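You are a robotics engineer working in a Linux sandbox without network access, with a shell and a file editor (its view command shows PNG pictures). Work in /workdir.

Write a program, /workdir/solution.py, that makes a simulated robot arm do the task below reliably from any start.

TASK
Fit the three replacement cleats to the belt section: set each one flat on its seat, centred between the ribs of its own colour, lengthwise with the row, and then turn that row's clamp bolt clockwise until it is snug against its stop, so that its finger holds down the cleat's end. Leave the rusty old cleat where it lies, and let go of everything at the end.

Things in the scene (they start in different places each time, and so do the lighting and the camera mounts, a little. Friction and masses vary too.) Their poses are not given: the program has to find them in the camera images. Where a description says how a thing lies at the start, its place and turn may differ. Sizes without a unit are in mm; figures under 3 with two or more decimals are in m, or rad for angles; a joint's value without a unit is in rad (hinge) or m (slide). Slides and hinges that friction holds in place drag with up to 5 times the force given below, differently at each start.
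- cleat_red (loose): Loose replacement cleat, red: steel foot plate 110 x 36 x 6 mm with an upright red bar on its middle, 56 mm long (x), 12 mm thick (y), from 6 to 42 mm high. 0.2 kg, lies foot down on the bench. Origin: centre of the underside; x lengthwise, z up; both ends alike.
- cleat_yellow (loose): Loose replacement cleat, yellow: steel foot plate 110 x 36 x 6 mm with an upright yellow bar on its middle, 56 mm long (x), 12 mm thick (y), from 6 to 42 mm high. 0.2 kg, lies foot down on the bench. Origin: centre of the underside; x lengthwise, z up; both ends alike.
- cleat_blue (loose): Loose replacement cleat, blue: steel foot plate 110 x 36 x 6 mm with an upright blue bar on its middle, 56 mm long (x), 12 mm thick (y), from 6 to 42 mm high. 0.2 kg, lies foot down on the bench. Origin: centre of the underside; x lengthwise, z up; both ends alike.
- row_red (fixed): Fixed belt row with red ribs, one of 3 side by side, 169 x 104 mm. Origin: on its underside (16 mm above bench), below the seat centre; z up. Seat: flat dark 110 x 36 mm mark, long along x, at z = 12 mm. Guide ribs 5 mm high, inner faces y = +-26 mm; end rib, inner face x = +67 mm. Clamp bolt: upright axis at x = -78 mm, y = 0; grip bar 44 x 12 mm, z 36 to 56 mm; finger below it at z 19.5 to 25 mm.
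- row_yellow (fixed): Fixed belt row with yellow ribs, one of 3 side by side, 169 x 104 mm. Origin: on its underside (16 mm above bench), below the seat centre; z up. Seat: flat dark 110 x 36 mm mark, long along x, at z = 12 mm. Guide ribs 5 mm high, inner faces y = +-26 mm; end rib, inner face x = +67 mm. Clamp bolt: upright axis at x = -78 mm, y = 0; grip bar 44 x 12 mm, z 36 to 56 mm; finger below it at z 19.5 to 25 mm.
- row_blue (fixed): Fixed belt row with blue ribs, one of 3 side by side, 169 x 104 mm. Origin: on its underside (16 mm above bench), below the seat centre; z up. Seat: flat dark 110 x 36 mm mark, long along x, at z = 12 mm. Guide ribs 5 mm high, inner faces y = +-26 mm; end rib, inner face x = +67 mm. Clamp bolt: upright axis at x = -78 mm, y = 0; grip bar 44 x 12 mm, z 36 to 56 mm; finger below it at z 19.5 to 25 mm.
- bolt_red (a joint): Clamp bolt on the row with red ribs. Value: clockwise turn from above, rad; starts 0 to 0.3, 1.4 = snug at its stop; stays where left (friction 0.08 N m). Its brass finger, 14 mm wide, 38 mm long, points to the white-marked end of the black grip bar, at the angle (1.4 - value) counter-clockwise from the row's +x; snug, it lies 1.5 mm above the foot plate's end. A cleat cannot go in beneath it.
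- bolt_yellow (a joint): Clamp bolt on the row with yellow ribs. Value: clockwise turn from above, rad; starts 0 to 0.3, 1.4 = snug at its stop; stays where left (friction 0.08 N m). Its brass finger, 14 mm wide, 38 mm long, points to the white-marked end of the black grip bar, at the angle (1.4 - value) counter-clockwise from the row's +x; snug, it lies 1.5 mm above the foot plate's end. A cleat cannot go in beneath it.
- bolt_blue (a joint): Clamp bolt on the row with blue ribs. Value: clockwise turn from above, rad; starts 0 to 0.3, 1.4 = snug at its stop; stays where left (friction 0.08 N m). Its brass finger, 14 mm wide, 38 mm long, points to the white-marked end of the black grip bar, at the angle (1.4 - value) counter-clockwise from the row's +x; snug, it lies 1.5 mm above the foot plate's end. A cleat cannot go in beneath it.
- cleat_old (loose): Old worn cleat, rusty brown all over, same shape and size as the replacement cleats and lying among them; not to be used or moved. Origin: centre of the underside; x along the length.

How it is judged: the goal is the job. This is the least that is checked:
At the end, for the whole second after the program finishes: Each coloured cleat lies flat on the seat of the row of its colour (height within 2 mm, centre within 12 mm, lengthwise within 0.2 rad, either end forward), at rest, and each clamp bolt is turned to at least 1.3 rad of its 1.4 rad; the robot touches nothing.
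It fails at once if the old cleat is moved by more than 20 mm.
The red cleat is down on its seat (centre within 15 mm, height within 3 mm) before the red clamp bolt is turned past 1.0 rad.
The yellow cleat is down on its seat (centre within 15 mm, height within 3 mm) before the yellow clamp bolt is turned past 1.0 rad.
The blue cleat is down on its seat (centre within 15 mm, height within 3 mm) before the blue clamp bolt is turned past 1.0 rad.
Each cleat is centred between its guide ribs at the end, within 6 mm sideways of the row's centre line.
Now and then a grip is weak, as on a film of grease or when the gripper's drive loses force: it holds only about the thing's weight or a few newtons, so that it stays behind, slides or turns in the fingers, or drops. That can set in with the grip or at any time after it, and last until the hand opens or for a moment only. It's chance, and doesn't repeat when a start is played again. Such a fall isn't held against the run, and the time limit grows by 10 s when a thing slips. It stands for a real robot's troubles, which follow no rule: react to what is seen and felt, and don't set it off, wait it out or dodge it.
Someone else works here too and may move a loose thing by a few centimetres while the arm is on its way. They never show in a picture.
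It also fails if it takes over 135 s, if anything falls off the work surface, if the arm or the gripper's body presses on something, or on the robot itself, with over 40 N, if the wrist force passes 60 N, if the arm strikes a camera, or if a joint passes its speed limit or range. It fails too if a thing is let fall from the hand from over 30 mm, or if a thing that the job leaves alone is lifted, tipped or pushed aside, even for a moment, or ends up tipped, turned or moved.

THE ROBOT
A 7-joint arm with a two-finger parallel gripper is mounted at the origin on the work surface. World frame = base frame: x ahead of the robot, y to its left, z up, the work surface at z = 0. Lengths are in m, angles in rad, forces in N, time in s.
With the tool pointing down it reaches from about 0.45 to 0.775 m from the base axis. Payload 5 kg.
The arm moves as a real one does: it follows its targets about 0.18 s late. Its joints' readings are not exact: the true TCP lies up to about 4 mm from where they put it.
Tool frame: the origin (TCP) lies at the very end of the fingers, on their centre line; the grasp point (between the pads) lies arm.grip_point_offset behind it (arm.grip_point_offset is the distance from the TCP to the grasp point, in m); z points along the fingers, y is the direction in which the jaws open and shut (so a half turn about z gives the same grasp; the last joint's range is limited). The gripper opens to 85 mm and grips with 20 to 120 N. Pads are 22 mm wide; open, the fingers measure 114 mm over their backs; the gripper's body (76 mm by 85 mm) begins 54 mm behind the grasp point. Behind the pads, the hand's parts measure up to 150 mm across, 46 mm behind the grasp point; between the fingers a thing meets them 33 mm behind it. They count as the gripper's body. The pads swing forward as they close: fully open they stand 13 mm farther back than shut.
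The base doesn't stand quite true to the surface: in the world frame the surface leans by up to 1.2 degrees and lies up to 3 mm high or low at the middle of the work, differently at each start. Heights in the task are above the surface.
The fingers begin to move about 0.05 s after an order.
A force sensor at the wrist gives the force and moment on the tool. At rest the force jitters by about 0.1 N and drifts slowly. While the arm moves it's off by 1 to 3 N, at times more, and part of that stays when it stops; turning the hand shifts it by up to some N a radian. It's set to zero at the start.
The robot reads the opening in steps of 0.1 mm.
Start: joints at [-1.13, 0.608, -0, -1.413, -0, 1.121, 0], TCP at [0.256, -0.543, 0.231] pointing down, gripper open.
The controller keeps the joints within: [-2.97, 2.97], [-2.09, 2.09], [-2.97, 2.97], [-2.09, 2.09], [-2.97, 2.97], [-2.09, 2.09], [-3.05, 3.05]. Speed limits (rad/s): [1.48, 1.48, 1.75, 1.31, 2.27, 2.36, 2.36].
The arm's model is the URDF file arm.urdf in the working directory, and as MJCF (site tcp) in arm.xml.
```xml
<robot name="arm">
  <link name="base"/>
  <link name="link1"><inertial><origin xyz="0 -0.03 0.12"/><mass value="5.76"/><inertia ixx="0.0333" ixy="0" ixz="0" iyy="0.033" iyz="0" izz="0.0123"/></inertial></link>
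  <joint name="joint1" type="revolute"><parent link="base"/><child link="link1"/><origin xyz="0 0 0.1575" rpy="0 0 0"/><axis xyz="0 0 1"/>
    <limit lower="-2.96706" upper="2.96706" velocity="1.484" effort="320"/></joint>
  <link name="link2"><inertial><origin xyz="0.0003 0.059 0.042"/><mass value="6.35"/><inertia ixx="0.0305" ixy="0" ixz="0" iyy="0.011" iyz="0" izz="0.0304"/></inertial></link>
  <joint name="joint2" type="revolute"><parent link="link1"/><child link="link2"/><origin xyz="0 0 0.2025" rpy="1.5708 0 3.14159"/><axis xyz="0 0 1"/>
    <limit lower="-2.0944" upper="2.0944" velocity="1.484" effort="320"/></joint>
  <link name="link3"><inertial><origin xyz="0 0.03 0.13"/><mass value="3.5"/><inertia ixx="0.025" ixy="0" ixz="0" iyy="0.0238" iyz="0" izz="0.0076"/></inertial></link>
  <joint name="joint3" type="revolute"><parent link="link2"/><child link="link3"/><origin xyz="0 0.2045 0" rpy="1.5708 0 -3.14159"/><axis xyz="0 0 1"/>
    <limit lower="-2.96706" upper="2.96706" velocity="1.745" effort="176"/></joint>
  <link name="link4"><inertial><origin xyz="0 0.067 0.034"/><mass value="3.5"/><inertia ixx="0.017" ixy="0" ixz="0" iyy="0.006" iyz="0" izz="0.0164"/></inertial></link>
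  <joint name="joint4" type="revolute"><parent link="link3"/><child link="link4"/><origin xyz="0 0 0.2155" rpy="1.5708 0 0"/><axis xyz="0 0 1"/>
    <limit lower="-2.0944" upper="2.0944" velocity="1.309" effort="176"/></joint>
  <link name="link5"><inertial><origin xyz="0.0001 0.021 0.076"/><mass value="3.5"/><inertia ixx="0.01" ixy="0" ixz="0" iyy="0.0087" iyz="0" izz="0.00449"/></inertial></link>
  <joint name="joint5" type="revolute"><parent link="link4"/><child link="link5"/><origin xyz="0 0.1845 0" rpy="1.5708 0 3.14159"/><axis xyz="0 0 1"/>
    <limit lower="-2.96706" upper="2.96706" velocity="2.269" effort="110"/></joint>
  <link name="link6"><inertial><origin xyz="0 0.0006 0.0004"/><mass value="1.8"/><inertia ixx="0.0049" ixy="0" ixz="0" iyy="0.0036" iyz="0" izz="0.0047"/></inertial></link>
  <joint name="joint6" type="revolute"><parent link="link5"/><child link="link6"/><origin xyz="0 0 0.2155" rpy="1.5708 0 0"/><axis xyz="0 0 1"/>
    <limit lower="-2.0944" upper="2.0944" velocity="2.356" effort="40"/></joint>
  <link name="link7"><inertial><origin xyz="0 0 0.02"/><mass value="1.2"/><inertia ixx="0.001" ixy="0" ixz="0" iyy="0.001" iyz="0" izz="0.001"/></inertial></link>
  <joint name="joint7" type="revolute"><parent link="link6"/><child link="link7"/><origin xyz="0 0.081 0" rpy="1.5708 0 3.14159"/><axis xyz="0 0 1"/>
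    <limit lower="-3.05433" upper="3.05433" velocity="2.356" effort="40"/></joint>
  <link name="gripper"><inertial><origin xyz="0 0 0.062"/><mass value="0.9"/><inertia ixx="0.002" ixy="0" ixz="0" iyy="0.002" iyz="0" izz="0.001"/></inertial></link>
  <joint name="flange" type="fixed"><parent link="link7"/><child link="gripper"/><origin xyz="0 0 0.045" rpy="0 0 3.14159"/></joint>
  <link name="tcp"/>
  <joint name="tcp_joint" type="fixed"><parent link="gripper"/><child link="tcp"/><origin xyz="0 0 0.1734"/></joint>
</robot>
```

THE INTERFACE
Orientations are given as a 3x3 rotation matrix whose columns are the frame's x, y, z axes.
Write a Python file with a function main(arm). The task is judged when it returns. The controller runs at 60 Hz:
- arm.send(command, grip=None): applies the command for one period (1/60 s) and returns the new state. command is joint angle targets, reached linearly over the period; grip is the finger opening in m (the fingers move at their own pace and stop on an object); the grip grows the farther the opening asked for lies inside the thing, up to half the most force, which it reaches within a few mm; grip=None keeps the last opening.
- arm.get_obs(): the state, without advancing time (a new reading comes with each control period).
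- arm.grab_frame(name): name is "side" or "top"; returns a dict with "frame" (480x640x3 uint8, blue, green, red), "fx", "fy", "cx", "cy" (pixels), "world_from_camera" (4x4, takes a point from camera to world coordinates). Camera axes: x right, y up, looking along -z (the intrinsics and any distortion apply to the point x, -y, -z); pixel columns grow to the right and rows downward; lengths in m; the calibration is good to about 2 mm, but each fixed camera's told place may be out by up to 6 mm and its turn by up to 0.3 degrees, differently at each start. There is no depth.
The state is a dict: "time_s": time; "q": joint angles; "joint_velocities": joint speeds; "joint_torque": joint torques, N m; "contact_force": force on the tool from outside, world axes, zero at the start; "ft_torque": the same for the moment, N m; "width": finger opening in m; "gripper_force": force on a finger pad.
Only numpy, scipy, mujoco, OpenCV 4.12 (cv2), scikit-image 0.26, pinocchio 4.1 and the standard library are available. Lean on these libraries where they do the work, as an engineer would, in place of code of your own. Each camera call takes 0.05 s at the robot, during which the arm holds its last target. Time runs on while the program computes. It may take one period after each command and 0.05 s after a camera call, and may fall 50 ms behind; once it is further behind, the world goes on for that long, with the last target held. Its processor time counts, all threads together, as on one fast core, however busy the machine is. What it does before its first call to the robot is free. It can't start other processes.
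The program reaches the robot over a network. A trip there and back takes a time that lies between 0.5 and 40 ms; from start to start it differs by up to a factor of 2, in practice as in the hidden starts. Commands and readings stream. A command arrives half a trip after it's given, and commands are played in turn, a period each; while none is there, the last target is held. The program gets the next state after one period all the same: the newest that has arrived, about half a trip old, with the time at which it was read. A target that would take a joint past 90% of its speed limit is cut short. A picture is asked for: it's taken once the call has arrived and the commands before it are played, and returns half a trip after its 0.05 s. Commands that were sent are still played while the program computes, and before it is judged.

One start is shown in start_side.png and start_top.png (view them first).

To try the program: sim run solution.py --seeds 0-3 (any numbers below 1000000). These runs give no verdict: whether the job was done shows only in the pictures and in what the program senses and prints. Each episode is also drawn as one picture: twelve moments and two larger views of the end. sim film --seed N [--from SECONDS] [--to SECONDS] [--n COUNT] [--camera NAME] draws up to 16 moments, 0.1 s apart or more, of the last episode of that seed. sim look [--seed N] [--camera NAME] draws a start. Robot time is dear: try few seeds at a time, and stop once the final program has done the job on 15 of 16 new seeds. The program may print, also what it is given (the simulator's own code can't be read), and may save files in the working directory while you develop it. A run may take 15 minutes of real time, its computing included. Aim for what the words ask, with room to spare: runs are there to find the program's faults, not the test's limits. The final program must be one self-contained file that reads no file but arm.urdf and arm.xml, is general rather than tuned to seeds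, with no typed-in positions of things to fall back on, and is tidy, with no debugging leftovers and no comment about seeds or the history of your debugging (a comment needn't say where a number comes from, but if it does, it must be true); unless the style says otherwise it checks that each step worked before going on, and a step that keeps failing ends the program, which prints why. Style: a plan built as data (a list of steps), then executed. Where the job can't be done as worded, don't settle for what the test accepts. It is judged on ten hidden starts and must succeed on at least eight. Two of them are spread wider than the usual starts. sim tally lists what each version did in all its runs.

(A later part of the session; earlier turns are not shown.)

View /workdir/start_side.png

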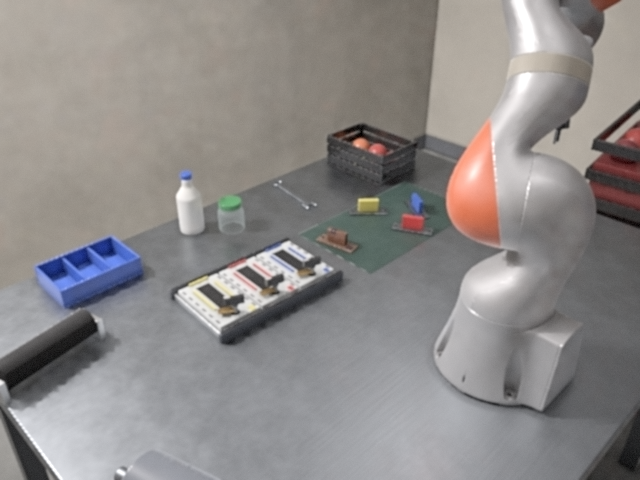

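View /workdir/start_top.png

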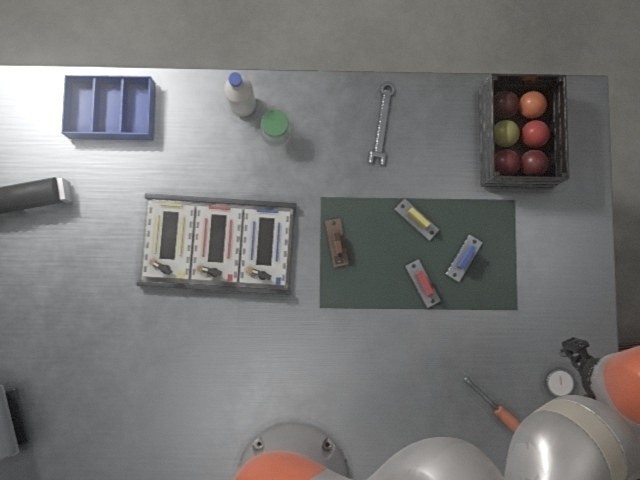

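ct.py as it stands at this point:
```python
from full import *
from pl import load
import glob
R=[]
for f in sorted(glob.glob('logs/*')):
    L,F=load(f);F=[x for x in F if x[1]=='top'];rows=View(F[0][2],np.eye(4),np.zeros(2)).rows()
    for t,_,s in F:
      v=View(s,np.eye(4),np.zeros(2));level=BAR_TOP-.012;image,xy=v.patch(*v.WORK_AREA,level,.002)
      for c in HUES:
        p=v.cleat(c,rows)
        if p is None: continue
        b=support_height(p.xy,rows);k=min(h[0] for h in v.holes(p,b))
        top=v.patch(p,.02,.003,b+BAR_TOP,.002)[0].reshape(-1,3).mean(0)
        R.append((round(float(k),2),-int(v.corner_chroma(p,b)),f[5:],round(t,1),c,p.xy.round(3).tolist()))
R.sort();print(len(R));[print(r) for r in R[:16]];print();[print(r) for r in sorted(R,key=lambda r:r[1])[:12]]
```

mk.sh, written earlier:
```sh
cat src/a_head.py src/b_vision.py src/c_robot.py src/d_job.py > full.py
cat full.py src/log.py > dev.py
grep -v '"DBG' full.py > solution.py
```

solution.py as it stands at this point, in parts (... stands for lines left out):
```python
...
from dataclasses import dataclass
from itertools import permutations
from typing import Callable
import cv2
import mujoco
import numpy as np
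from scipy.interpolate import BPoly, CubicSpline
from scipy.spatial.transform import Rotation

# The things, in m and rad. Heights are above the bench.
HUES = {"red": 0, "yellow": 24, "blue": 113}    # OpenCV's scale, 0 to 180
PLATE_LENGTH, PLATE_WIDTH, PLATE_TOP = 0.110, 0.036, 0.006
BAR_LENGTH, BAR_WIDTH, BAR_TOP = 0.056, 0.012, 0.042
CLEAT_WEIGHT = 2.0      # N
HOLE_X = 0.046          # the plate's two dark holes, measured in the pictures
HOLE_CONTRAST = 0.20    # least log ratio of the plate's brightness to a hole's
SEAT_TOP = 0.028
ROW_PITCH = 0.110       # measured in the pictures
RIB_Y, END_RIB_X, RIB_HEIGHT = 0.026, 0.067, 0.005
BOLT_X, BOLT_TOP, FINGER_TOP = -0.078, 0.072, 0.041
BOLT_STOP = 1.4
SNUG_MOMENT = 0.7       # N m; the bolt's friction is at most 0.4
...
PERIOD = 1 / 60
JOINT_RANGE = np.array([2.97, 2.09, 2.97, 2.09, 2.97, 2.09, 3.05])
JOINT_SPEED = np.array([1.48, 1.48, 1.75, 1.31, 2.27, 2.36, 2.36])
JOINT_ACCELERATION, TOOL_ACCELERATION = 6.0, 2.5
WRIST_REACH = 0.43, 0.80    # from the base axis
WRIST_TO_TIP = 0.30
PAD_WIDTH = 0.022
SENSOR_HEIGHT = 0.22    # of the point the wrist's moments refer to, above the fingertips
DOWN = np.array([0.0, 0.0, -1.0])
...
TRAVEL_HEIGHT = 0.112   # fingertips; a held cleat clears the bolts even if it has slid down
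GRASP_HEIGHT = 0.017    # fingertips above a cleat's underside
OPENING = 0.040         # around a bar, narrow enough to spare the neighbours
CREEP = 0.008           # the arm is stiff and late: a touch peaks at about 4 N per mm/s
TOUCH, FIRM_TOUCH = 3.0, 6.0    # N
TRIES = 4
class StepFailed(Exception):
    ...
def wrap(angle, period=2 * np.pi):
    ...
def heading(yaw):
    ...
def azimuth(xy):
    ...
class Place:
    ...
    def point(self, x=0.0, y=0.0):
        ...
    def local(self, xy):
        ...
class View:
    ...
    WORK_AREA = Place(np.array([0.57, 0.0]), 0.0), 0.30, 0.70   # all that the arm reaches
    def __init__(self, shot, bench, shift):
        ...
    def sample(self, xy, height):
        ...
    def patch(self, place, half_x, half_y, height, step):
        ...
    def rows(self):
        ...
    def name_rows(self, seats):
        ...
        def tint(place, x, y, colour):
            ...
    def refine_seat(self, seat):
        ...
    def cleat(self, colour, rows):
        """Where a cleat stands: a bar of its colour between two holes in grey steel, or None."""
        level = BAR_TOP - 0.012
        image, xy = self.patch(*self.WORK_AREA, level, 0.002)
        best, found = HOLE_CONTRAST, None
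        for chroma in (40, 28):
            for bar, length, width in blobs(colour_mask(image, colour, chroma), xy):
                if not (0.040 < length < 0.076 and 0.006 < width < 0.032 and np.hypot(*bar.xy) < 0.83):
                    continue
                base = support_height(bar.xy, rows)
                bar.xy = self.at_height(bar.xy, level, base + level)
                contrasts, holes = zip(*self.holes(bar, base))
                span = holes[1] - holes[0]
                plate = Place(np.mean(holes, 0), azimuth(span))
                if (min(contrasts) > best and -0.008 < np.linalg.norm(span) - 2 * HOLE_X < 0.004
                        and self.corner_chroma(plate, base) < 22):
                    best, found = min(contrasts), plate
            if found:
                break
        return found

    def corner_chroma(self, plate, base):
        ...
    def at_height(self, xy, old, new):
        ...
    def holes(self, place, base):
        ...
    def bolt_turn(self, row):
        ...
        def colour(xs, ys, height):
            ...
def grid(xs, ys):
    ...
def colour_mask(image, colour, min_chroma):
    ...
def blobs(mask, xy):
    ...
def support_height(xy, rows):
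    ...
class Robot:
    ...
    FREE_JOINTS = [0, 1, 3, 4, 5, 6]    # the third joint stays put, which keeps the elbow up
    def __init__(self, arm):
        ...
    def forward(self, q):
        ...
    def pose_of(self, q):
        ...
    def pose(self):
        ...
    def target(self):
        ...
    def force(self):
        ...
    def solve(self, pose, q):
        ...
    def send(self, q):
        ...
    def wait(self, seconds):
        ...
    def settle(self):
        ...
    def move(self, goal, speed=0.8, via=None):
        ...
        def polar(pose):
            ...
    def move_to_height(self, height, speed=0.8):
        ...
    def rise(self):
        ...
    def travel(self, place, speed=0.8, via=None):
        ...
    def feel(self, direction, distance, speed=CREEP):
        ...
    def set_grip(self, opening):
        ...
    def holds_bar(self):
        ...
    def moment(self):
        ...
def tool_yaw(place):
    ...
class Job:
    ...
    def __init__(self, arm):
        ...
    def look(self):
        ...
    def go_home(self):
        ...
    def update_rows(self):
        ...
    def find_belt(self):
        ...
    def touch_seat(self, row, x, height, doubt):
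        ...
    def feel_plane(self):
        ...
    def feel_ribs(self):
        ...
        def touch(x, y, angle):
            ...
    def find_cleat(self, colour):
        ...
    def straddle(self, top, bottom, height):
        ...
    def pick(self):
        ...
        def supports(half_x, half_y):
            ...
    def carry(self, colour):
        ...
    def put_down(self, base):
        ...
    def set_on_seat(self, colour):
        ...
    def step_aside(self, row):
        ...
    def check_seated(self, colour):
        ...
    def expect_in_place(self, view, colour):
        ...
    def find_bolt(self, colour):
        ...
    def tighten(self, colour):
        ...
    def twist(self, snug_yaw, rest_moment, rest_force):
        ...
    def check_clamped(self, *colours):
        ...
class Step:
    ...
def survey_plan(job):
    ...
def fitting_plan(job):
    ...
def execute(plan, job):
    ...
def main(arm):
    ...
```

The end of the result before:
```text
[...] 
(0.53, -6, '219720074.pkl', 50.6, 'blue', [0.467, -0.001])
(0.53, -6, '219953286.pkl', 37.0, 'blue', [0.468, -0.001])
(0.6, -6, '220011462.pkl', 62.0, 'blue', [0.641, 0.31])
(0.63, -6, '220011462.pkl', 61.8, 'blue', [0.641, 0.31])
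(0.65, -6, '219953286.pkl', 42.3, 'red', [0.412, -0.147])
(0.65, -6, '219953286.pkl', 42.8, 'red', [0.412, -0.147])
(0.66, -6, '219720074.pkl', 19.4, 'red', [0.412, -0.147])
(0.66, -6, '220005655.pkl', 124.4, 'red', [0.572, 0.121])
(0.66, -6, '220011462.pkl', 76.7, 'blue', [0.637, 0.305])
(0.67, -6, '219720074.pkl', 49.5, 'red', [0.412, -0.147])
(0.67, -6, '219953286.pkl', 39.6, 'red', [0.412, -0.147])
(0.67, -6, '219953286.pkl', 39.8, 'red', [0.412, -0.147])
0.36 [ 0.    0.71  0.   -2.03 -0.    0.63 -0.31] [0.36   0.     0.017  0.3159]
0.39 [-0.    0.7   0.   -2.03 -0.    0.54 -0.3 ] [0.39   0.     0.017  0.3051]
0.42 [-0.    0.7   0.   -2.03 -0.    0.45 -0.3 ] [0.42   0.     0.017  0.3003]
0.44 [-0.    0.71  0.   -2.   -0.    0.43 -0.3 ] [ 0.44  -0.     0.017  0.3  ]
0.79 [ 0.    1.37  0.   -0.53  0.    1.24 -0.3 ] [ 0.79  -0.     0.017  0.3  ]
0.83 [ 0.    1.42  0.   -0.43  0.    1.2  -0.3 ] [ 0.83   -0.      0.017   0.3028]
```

```bash
cd /workdir; sed -i 's/base) < 22)/base) < 14)/; s/for chroma in (40, 28)/for chroma in (40, 28, 20)/' src/b_vision.py; sed -i 's/HOLE_CONTRAST = 0.20/HOLE_CONTRAST = 0.24/' src/a_head.py; sh mk.sh; python3 ct.py | head -3; sed -n '1,75p;205,700p' solution.py; awk 'length>110' solution.py
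```

```text
366
(0.35, -1, '219528003.pkl', 34.2, 'red', [0.593, -0.325])
(0.37, -1, '219528003.pkl', 59.2, 'red', [0.594, -0.325])
"""Fit three cleats to their rows of the belt section and clamp them.

The top camera finds the rows, cleats and bolts. Its calibration and the arm's
readings are too coarse for the seats, so the fingertips first feel for the
belt; that gives the bench's plane and the camera's offset from the arm.

Poses are (x, y, height, yaw) in the bench frame, whose z = 0 is the surface.
The job is two lists of steps, survey_plan() and fitting_plan(), which execute()
carries out; a step that fails names the step to go back to.
"""
from dataclasses import dataclass
from itertools import permutations
from typing import Callable

import cv2
import mujoco
import numpy as np
from scipy.interpolate import BPoly, CubicSpline
from scipy.spatial.transform import Rotation

# The things, in m and rad. Heights are above the bench.
HUES = {"red": 0, "yellow": 24, "blue": 113}    # OpenCV's scale, 0 to 180
PLATE_LENGTH, PLATE_WIDTH, PLATE_TOP = 0.110, 0.036, 0.006
BAR_LENGTH, BAR_WIDTH, BAR_TOP = 0.056, 0.012, 0.042
CLEAT_WEIGHT = 2.0      # N
HOLE_X = 0.046          # the plate's two dark holes, measured in the pictures
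HOLE_CONTRAST = 0.24    # least log ratio of the plate's brightness to a hole's
SEAT_TOP = 0.028
ROW_PITCH = 0.110       # measured in the pictures
RIB_Y, END_RIB_X, RIB_HEIGHT = 0.026, 0.067, 0.005
BOLT_X, BOLT_TOP, FINGER_TOP = -0.078, 0.072, 0.041
BOLT_STOP = 1.4
SNUG_MOMENT = 0.7       # N m; the bolt's friction is at most 0.4

# The robot.
PERIOD = 1 / 60
JOINT_RANGE = np.array([2.97, 2.09, 2.97, 2.09, 2.97, 2.09, 3.05])
JOINT_SPEED = np.array([1.48, 1.48, 1.75, 1.31, 2.27, 2.36, 2.36])
JOINT_ACCELERATION, TOOL_ACCELERATION = 6.0, 2.5
WRIST_REACH = 0.43, 0.80    # from the base axis
WRIST_TO_TIP = 0.30
PAD_WIDTH = 0.022
SENSOR_HEIGHT = 0.22    # of the point the wrist's moments refer to, above the fingertips
DOWN = np.array([0.0, 0.0, -1.0])

# The way of working.
TRAVEL_HEIGHT = 0.112   # fingertips; a held cleat clears the bolts even if it has slid down
GRASP_HEIGHT = 0.017    # fingertips above a cleat's underside
OPENING = 0.040         # around a bar, narrow enough to spare the neighbours
CREEP = 0.008           # the arm is stiff and late: a touch peaks at about 4 N per mm/s
TOUCH, FIRM_TOUCH = 3.0, 6.0    # N
TRIES = 4


class StepFailed(Exception):
    """A step did not have the effect it should have had."""


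def wrap(angle, period=2 * np.pi):
    return (angle + period / 2) % period - period / 2


def heading(yaw):
    return np.array([np.cos(yaw), np.sin(yaw)])


def azimuth(xy):
    return np.arctan2(xy[1], xy[0])


@dataclass
class Place:
    """A position and heading in the bench's plane."""
    xy: np.ndarray
    yaw: float
        """The turn that best fits a bolt's black grip bar, white mark and brass finger."""
        turns = np.arange(-0.3, BOLT_STOP + 0.3, 0.01)
        yaws = row.yaw + BOLT_STOP - turns
        along, across = heading(yaws).T[:, None], heading(yaws + np.pi / 2).T[:, None]

        def colour(xs, ys, height):
            x, y = (values.reshape(1, -1, 1) for values in grid(xs, ys))
            return self.sample(row.point(BOLT_X) + x * along + y * across, height).mean(1)

        mark = colour(np.linspace(0.012, 0.019, 4), [-0.0015, 0.0015], BOLT_TOP).min(1)
        bar = colour(np.linspace(-0.020, 0.006, 9), [-0.004, 0.0, 0.004], BOLT_TOP).mean(1)
        finger = colour(np.linspace(0.028, 0.035, 4), [-0.004, 0.0, 0.004], FINGER_TOP)
        score = mark - 3 * bar + 3 * (finger[:, 2] - finger[:, 0])
        peak = score.max() - 0.2 * np.ptp(score)
        return np.average(turns, weights=np.maximum(score - peak, 0))


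def grid(xs, ys):
    return [values[..., None] for values in np.meshgrid(xs, ys)]


def colour_mask(image, colour, min_chroma):
    hue, saturation, value = cv2.split(cv2.cvtColor(image, cv2.COLOR_BGR2HSV).astype(np.int32))
    return np.uint8((abs(wrap(hue - HUES[colour], 180)) < 11) & (saturation * value > 255 * min_chroma))


def blobs(mask, xy):
    """Place, length and width of the rectangle around each blob of a mask."""
    for outline in cv2.findContours(mask, cv2.RETR_LIST, cv2.CHAIN_APPROX_SIMPLE)[0]:
        if cv2.contourArea(outline) > 20:
            points = np.float32(1000 * xy[outline[:, 0, 1], outline[:, 0, 0]])
            centre, (a, b), degrees = cv2.minAreaRect(points)
            yaw = np.radians(degrees if a > b else degrees + 90)
            yield Place(np.array(centre) / 1000, yaw), max(a, b) / 1000, min(a, b) / 1000


def support_height(xy, rows):
    """Height of what lies under a point: the belt with its frame, or the bench."""
    on_belt = any((abs(row.local(xy) + (0.010, 0.0)) < (0.102, 0.064)).all() for row in rows.values())
    return SEAT_TOP if on_belt else 0.0


# ---------------------------------------------------------------- moving

class Robot:
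    """Moves the tool, pointing square at the bench, and feels for contact."""

    FREE_JOINTS = [0, 1, 3, 4, 5, 6]    # the third joint stays put, which keeps the elbow up

    def __init__(self, arm):
        self.arm = arm
        self.model = mujoco.MjModel.from_xml_path("arm.xml")
        self.data = mujoco.MjData(self.model)
        self.bench = np.eye(4)
        self.state = arm.get_obs()
        self.q = np.array(self.state["q"])
        self.grip = self.state["width"]
        self.carrying = False
        self.home = self.pose_of(self.q)

    def forward(self, q):
        self.data.qpos[:] = q
        mujoco.mj_kinematics(self.model, self.data)
        return self.data.site_xpos[0].copy(), self.data.site_xmat[0].reshape(3, 3).copy()

    def pose_of(self, q):
        """The tool's pose. Its yaw counts whole turns, so that it fixes the last joint."""
        position, turn = self.forward(q)
        axis = self.bench[:3, :3].T @ turn[:, 0]
        rough = q[0] - q[6]
        yaw = rough + wrap(azimuth(axis) - rough)
        return np.append(self.bench[:3, :3].T @ (position - self.bench[:3, 3]), yaw)

    @property
    def pose(self):
        return self.pose_of(self.state["q"])

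    @property
    def target(self):
        return self.pose_of(self.q)

    @property
    def force(self):
        return np.array(self.state["contact_force"])

    def solve(self, pose, q):
        """Joint angles for a pose, by Newton's method from the nearby angles q."""
        position = self.bench[:3, :3] @ pose[:3] + self.bench[:3, 3]
        # At the very edge of the arm's reach the tool leans, just enough to get there.
        radius = np.hypot(*position[:2])
        lean = (np.clip(radius, *WRIST_REACH) - radius) / WRIST_TO_TIP
        leaning = cv2.Rodrigues(lean * np.append(heading(azimuth(position) + np.pi / 2), 0.0))[0]
        c, s = heading(pose[3])
        turn = leaning @ self.bench[:3, :3] @ np.array([[c, s, 0], [s, -c, 0], [0, 0, -1]])
        q, jacobian = q.copy(), np.zeros((6, 7))
        for _ in range(20):
            at, turned = self.forward(q)
            error = np.append(position - at, cv2.Rodrigues(turn @ turned.T)[0])
            if np.linalg.norm(error) < 2e-5 and (abs(q) < JOINT_RANGE - 0.02).all():
                return q
            mujoco.mj_comPos(self.model, self.data)
            mujoco.mj_jacSite(self.model, self.data, jacobian[:3], jacobian[3:], 0)
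            q[self.FREE_JOINTS] += np.linalg.solve(jacobian[:, self.FREE_JOINTS], error)
        raise StepFailed(f"the pose {np.round(pose, 3)} is out of reach")

    def send(self, q):
        self.q = q
        self.state = self.arm.send(q, grip=self.grip)
        if self.carrying and self.state["width"] < BAR_WIDTH / 2:
            self.carrying = False
            raise StepFailed("the cleat slipped from the fingers")

    def wait(self, seconds):
        for _ in range(round(seconds / PERIOD)):
            self.send(self.q)

    def settle(self):
        """Wait until the arm has caught up with its target."""
        self.wait(0.1)
        for _ in range(60):
            if abs(self.state["joint_velocities"]).max() < 0.015:
                break
            self.send(self.q)

    def move(self, goal, speed=0.8, via=None):
        """Move smoothly to a pose, on an arc about the base or on a curve bent towards via."""
        def polar(pose):
            return np.array([np.hypot(*pose[:2]), azimuth(pose), *pose[2:]])

        start, end = polar(self.target), polar(goal)
        shares = np.linspace(0, 1, 21)
        poses = np.array([[*(r * heading(a)), z, yaw] for r, a, z, yaw in np.linspace(start, end, len(shares))])
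        if via is not None:
            poses[:, :2] = BPoly(np.array([self.target[:2], via, goal[:2]])[:, None], [0, 1])(shares)
        path = [self.q]
        for pose in poses[1:]:
            path.append(self.solve(pose, path[-1]))
        length = np.linalg.norm(np.diff(poses, axis=0)[:, :3], axis=1).sum()
        rates = abs(np.diff(path, axis=0)).max(0) / shares[1]
        at_top_speed = max((rates / (0.75 * JOINT_SPEED)).max(), length / speed)
        at_top_acceleration = max(rates.max() / JOINT_ACCELERATION, length / TOOL_ACCELERATION)
        duration = max(np.pi / 2 * at_top_speed, np.pi * np.sqrt(at_top_acceleration / 2), 0.15)
        phases = np.linspace(0, np.pi, int(duration / PERIOD) + 2)[1:]
        for q in CubicSpline(shares, path)((1 - np.cos(phases)) / 2):
            self.send(q)

    def move_to_height(self, height, speed=0.8):
        goal = self.target
        goal[2] = height
        self.move(goal, speed)

    def rise(self):
        """Go straight up until clear of everything on the bench."""
        if self.target[2] < TRAVEL_HEIGHT - 0.001:
            self.move_to_height(TRAVEL_HEIGHT)

    def travel(self, place, speed=0.8, via=None):
        self.rise()
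        self.move(np.array([*place.xy, TRAVEL_HEIGHT, tool_yaw(place)]), speed, via)

    def feel(self, direction, distance, speed=CREEP):
        """Creep along a direction. Returns the pose of contact, or None if there was none.

        A light touch halts the arm at once; it goes on if that doesn't grow into a firm one.
        """
        self.settle()
        start, rest = self.target, self.force
        step = np.append(direction, 0.0)
        travel, threshold = 0.0, TOUCH
        while travel < distance + 0.2 * speed:
            travel += speed * PERIOD
            self.send(self.solve(start + min(travel, distance) * step, self.q))
            peak = (rest - self.force) @ direction
            if peak > threshold:
                contact = self.pose
                backed_off = self.solve(contact - 0.0003 * step, self.q)
                for _ in range(10):
                    self.send(backed_off)
                    peak = max(peak, (rest - self.force) @ direction)
                if peak > FIRM_TOUCH:
                    return contact
                travel, threshold = (contact - start) @ step, FIRM_TOUCH
        return None

    def set_grip(self, opening):
        """Order an opening and wait until the fingers have stopped."""
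        self.grip, self.carrying = opening, False
        self.wait(0.15)
        for _ in range(20):
            before = self.state["width"]
            self.wait(0.05)
            if abs(self.state["width"] - before) < 0.0003:
                break

    def holds_bar(self):
        return abs(self.state["width"] - BAR_WIDTH) < 0.004

    def moment(self):
        """The moment at the wrist, averaged at rest."""
        self.settle()
        readings = []
        for _ in range(12):
            self.send(self.q)
            readings.append(self.state["ft_torque"])
        return np.mean(readings, axis=0)


def tool_yaw(place):
    """Of the two tool headings along a place, the one that turns the last joint least."""
    return azimuth(place.xy) + wrap(place.yaw - azimuth(place.xy), np.pi)


# ---------------------------------------------------------------- the steps

class Job:
    """What is known of the scene, and the steps, each of which checks its own outcome."""

    def __init__(self, arm):
        self.arm = arm
        self.robot = Robot(arm)
        self.shift = np.zeros(2)    # takes the camera's positions to the arm's
        self.first_shot = None
        self.rows = {}
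        self.cleat = None           # where the cleat being fitted was last seen
        self.turn = 0.0             # of the bolt being tightened, as last seen

    def look(self):
        self.robot.settle()
        return View(self.arm.grab_frame("top"), self.robot.bench, self.shift)

    def go_home(self):
        """Back to the start pose, where the arm hides nothing from the camera."""
        self.robot.rise()
        self.robot.move(self.robot.home)

    def update_rows(self):
        self.rows = View(self.first_shot, self.robot.bench, self.shift).rows()

    def find_belt(self):
        self.first_shot = self.arm.grab_frame("top")
        self.update_rows()

    def touch_seat(self, row, x, height, doubt):
        """Touch a seat, expected within doubt of a height, with the shut fingers."""
        robot = self.robot
        robot.grip = 0.0
        robot.travel(Place(row.point(x), row.yaw))
        robot.move_to_height(height + doubt)
        contact = robot.feel(DOWN, 2 * doubt, speed=0.006)
        if contact is None:
            raise StepFailed("felt no seat")
        return contact[:3]

    def feel_plane(self):
        """Touch the three seats, and lay the bench frame parallel to them."""
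        robot = self.robot
        first, middle, last = sorted(self.rows.values(), key=lambda row: row.xy[1])
        a = self.touch_seat(first, -0.025, SEAT_TOP, 0.014)
        b = self.touch_seat(last, -0.025, a[2], 0.007)
        c = self.touch_seat(middle, 0.035, (a[2] + b[2]) / 2, 0.003)
        normal = np.cross(b - a, c - a)
        normal /= np.linalg.norm(normal) * np.sign(normal[2])
        if normal[2] < np.cos(np.radians(2.0)):
            raise StepFailed("the touched points lean more than the bench can")
        frame = np.eye(4)
        frame[:3, :3] = Rotation.align_vectors([normal], [-DOWN])[0].as_matrix()
        frame[:3, 3] = (normal @ c - SEAT_TOP) * normal
        robot.bench = robot.bench @ frame
        robot.move_to_height(SEAT_TOP + 0.002)
        self.update_rows()

    def feel_ribs(self):
        """Touch the middle row's three ribs, and move the camera's picture onto them."""
        robot = self.robot
        row = sorted(self.rows.values(), key=lambda row: row.xy[1])[1]

        def touch(x, y, angle):
            robot.move(np.array([*row.point(x, y), SEAT_TOP + 0.002, tool_yaw(row)]))
            contact = robot.feel(np.append(heading(row.yaw + angle), 0.0), 0.040, speed=0.015)
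            if contact is None:
                raise StepFailed("felt no rib")
            return row.local(contact[:2])

        if np.linalg.norm(robot.target[:2] - row.xy) > 0.05 or robot.target[2] > SEAT_TOP + RIB_HEIGHT:
            self.touch_seat(row, 0.025, SEAT_TOP, 0.003)
        left = touch(0.025, 0.0, np.pi / 2)[1]
        right = touch(0.025, left - 0.032, -np.pi / 2)[1]
        if not 0.008 < 2 * RIB_Y - (left - right) < 0.018:
            raise StepFailed("the ribs felt are not the fingers' thickness less than 52 mm apart")
        centre = (left + right) / 2
        end = touch(0.035, centre, 0.0)[0] + PAD_WIDTH / 2 - END_RIB_X
        if abs(end) > 0.020:
            raise StepFailed("the end rib is not where the picture has it")
        robot.move(np.array([*row.point(0.035, centre), SEAT_TOP + 0.010, tool_yaw(row)]))
        self.shift += row.point(end, centre) - row.xy
        self.update_rows()
        robot.rise()

    def find_cleat(self, colour):
        """Look from where the arm is; if it hides the cleat, move to one side, then the other."""
        far_row = max(self.rows.values(), key=lambda row: row.xy[1])
        for clear_view in (self.robot.rise, self.go_home, lambda: self.robot.travel(far_row)):
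            clear_view()
            self.cleat = self.look().cleat(colour, self.rows)
            if self.cleat:
                return
        raise StepFailed("the cleat is not to be seen standing on its foot")

    def straddle(self, top, bottom, height):
        """Lower the open fingers to a height, creeping from top to bottom, where they might land."""
        robot = self.robot
        robot.move_to_height(top + 0.002)
        if robot.feel(DOWN, top + 0.002 - bottom) is not None:
            raise StepFailed("a finger landed on something")
        robot.move_to_height(height, speed=0.1)

    def pick(self):
        """Grasp the bar, lift it, and check by its moment that it is held at its middle."""
        robot, cleat = self.robot, self.cleat

        def supports(half_x, half_y):
            return [support_height(cleat.point(x, y), self.rows)
                    for x in (-half_x, half_x) for y in (-half_y, half_y)]

        # After a fall the cleat may lie on the belt, lean on it, or stand close beside it.
        under_plate = supports(PLATE_LENGTH / 2, PLATE_WIDTH / 2)
        under_fingers = supports(PAD_WIDTH / 2, OPENING / 2 + 0.018)
        base = np.mean(under_plate)
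        highest = max(under_plate) + BAR_TOP + (0.012 if base else 0.0)
        height = max(base + GRASP_HEIGHT, max(under_fingers) + 0.003)
        robot.grip = OPENING
        robot.travel(cleat)
        self.straddle(highest, height if base else BAR_TOP - 0.006, height)
        empty = robot.moment()
        robot.set_grip(0.0)
        if not robot.holds_bar():
            robot.set_grip(OPENING)
            raise StepFailed("the fingers did not close on the bar")
        robot.carrying = True
        robot.move_to_height(height + 0.010)
        lever = np.cross(robot.moment() - empty, DOWN) / -CLEAT_WEIGHT + SENSOR_HEIGHT * robot.bench[:3, 2]
        off_centre = lever[:2] @ heading(robot.target[3])
        weak = robot.state["gripper_force"] < 20
        if weak or abs(off_centre) > 0.016:
            self.put_down(base)
            raise StepFailed("the grip is weak" if weak else "the cleat was not held at its middle")

    def carry(self, colour):
        """Come in along the line of the seats, where a falling cleat would land flat."""
        row = self.rows[colour]
        self.robot.travel(row, speed=0.42, via=row.point(0.0, 0.6 * row.local(self.cleat.xy)[1]))

    def put_down(self, base):
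        """Lower the held cleat until it rests on a base of that height, and let go.

        It may have slid down in the fingers, so the creep starts a grasp's depth early.
        """
        robot = self.robot
        robot.move_to_height(min(robot.target[2], base + BAR_TOP + 0.002), speed=0.15)
        contact = robot.feel(DOWN, robot.target[2] - base)
        robot.set_grip(OPENING)
        if contact is None:
            raise StepFailed("the cleat was not felt to come to rest")

    def set_on_seat(self, colour):
        """Feel the way down past the bolt, which a cleat held off its middle would meet."""
        robot, row = self.robot, self.rows[colour]
        above_bolt = BOLT_TOP + GRASP_HEIGHT + 0.003
        for x in (0.0, 0.010, 0.020):
            robot.move(np.array([*row.point(x), above_bolt, robot.target[3]]))
            if robot.feel(DOWN, above_bolt - (SEAT_TOP + BAR_TOP + 0.002), speed=0.04) is None:
                break
            robot.move_to_height(above_bolt)
        self.put_down(SEAT_TOP)

    def step_aside(self, row):
        """Swing the arm out of the camera's view of a row."""
        aside = azimuth(row.xy) - 0.6
        if azimuth(self.robot.target) > aside + 0.01:
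            self.robot.travel(Place(0.55 * heading(aside), aside))

    def check_seated(self, colour):
        row = self.rows[colour]
        self.step_aside(row)
        self.find_cleat(colour)
        along, across = row.local(self.cleat.xy)
        skew = wrap(self.cleat.yaw - row.yaw, np.pi)
        report = f"{along * 1000:+.1f} mm along, {across * 1000:+.1f} mm across, {skew:+.3f} rad"
        # Any nearer to the bolt, the plate could be lying on the bolt's finger.
        if not -0.0045 < along < 0.007 or abs(across) > 0.003 or abs(skew) > 0.06:
            raise StepFailed(f"the cleat lies off its seat: {report}")
        print(f"{colour} cleat seated: {report}")

    def expect_in_place(self, view, colour):
        """Check a seated cleat by the hole that the bolt's finger doesn't cover."""
        row = self.rows[colour]
        _, (contrast, free_hole) = view.holes(row, SEAT_TOP)
        along, across = row.local(free_hole) - (HOLE_X, 0.0)
        if contrast < HOLE_CONTRAST or abs(along) > 0.009 or abs(across) > 0.006:
            raise StepFailed(f"the {colour} cleat has left its seat")

    def find_bolt(self, colour):
        self.step_aside(self.rows[colour])
        view = self.look()
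        self.expect_in_place(view, colour)
        self.turn = view.bolt_turn(self.rows[colour])

    def tighten(self, colour):
        """Grip the bolt and turn it clockwise until its stop is felt."""
        robot, row = self.robot, self.rows[colour]
        snug_yaw = tool_yaw(Place(row.point(BOLT_X), row.yaw))
        robot.grip = OPENING
        robot.move(np.array([*row.point(BOLT_X), TRAVEL_HEIGHT, snug_yaw + BOLT_STOP - self.turn]))
        self.straddle(BOLT_TOP, BOLT_TOP - 0.005, BOLT_TOP - 0.016)
        rest_moment, rest_force = robot.moment()[2], robot.force
        robot.set_grip(0.0)
        try:
            if not robot.holds_bar():
                raise StepFailed("the fingers did not close on the bolt's bar")
            short = self.twist(snug_yaw, rest_moment, rest_force) - snug_yaw
        finally:
            robot.send(robot.solve(np.append(robot.target[:3], robot.pose[3]), robot.q))
            robot.set_grip(OPENING)
        if short > 0.06:
            raise StepFailed(f"the bolt jammed {short:.2f} rad before its stop")

    def twist(self, snug_yaw, rest_moment, rest_force):
        """Turn the hand, yielding to side forces, until the bolt resists. Returns that yaw."""
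        robot = self.robot
        pose, rate = robot.target, 0.0
        while pose[3] > snug_yaw - 0.15:
            rate = min(rate + 3.0 * PERIOD, np.clip(3.0 * (pose[3] - snug_yaw - 0.03), 0.12, 1.0))
            pose[3] -= rate * PERIOD
            push = (robot.force - rest_force)[:2]
            pose[:2] += 8e-5 * PERIOD * push
            robot.send(robot.solve(pose, robot.q))
            if np.linalg.norm(push) > 35:
                raise StepFailed("the hand is not over the bolt's axis")
            if robot.state["ft_torque"][2] - rest_moment > SNUG_MOMENT:
                return robot.pose[3]
        raise StepFailed("the bolt's stop was not felt")

    def check_clamped(self, *colours):
        """From the start pose, see that bolts are at their stops and cleats still in place."""
        self.go_home()
        view = self.look()
        for colour in colours:
            self.expect_in_place(view, colour)
            turn = view.bolt_turn(self.rows[colour])
            if turn < BOLT_STOP - 0.1:
                raise StepFailed(f"the {colour} bolt shows only {turn:.2f} rad")


# ---------------------------------------------------------------- the plan

@dataclass
class Step:
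    name: str
    action: Callable
    args: tuple = ()
    retry_from: str = ""    # the step to go back to after a failure; by default this one


def survey_plan(job):
    return [Step("find the belt", job.find_belt),
            Step("feel the seats' plane", job.feel_plane),
            Step("feel the ribs", job.feel_ribs)]


def fitting_plan(job):
    """The far row comes first, so that no cleat is carried over a finished row."""
    plan = []
    for colour in sorted(job.rows, key=lambda colour: -job.rows[colour].xy[1]):
        find_cleat, find_bolt = f"find the {colour} cleat", f"find the {colour} bolt"
        plan += [Step(find_cleat, job.find_cleat, (colour,)),
                 Step(f"pick the {colour} cleat", job.pick, (), find_cleat),
                 Step(f"carry the {colour} cleat", job.carry, (colour,), find_cleat),
                 Step(f"set the {colour} cleat down", job.set_on_seat, (colour,), find_cleat),
                 Step(f"check the {colour} seat", job.check_seated, (colour,), find_cleat),
                 Step(find_bolt, job.find_bolt, (colour,), find_cleat),
                 Step(f"tighten the {colour} bolt", job.tighten, (colour,), find_bolt),
                 Step(f"check the {colour} clamp", job.check_clamped, (colour,), find_bolt)]
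    return plan + [Step("check all rows", job.check_clamped, tuple(job.rows))]


def execute(plan, job):
    """Carry out a plan. Returns False once one of its steps has failed TRIES times."""
    names = [step.name for step in plan]
    failures = dict.fromkeys(names, 0)
    index = 0
    while index < len(plan):
        step = plan[index]
        try:
            step.action(*step.args)
            index += 1
        except StepFailed as reason:
        poses = np.array([[*(r * heading(a)), z, yaw] for r, a, z, yaw in np.linspace(start, end, len(shares))])
```

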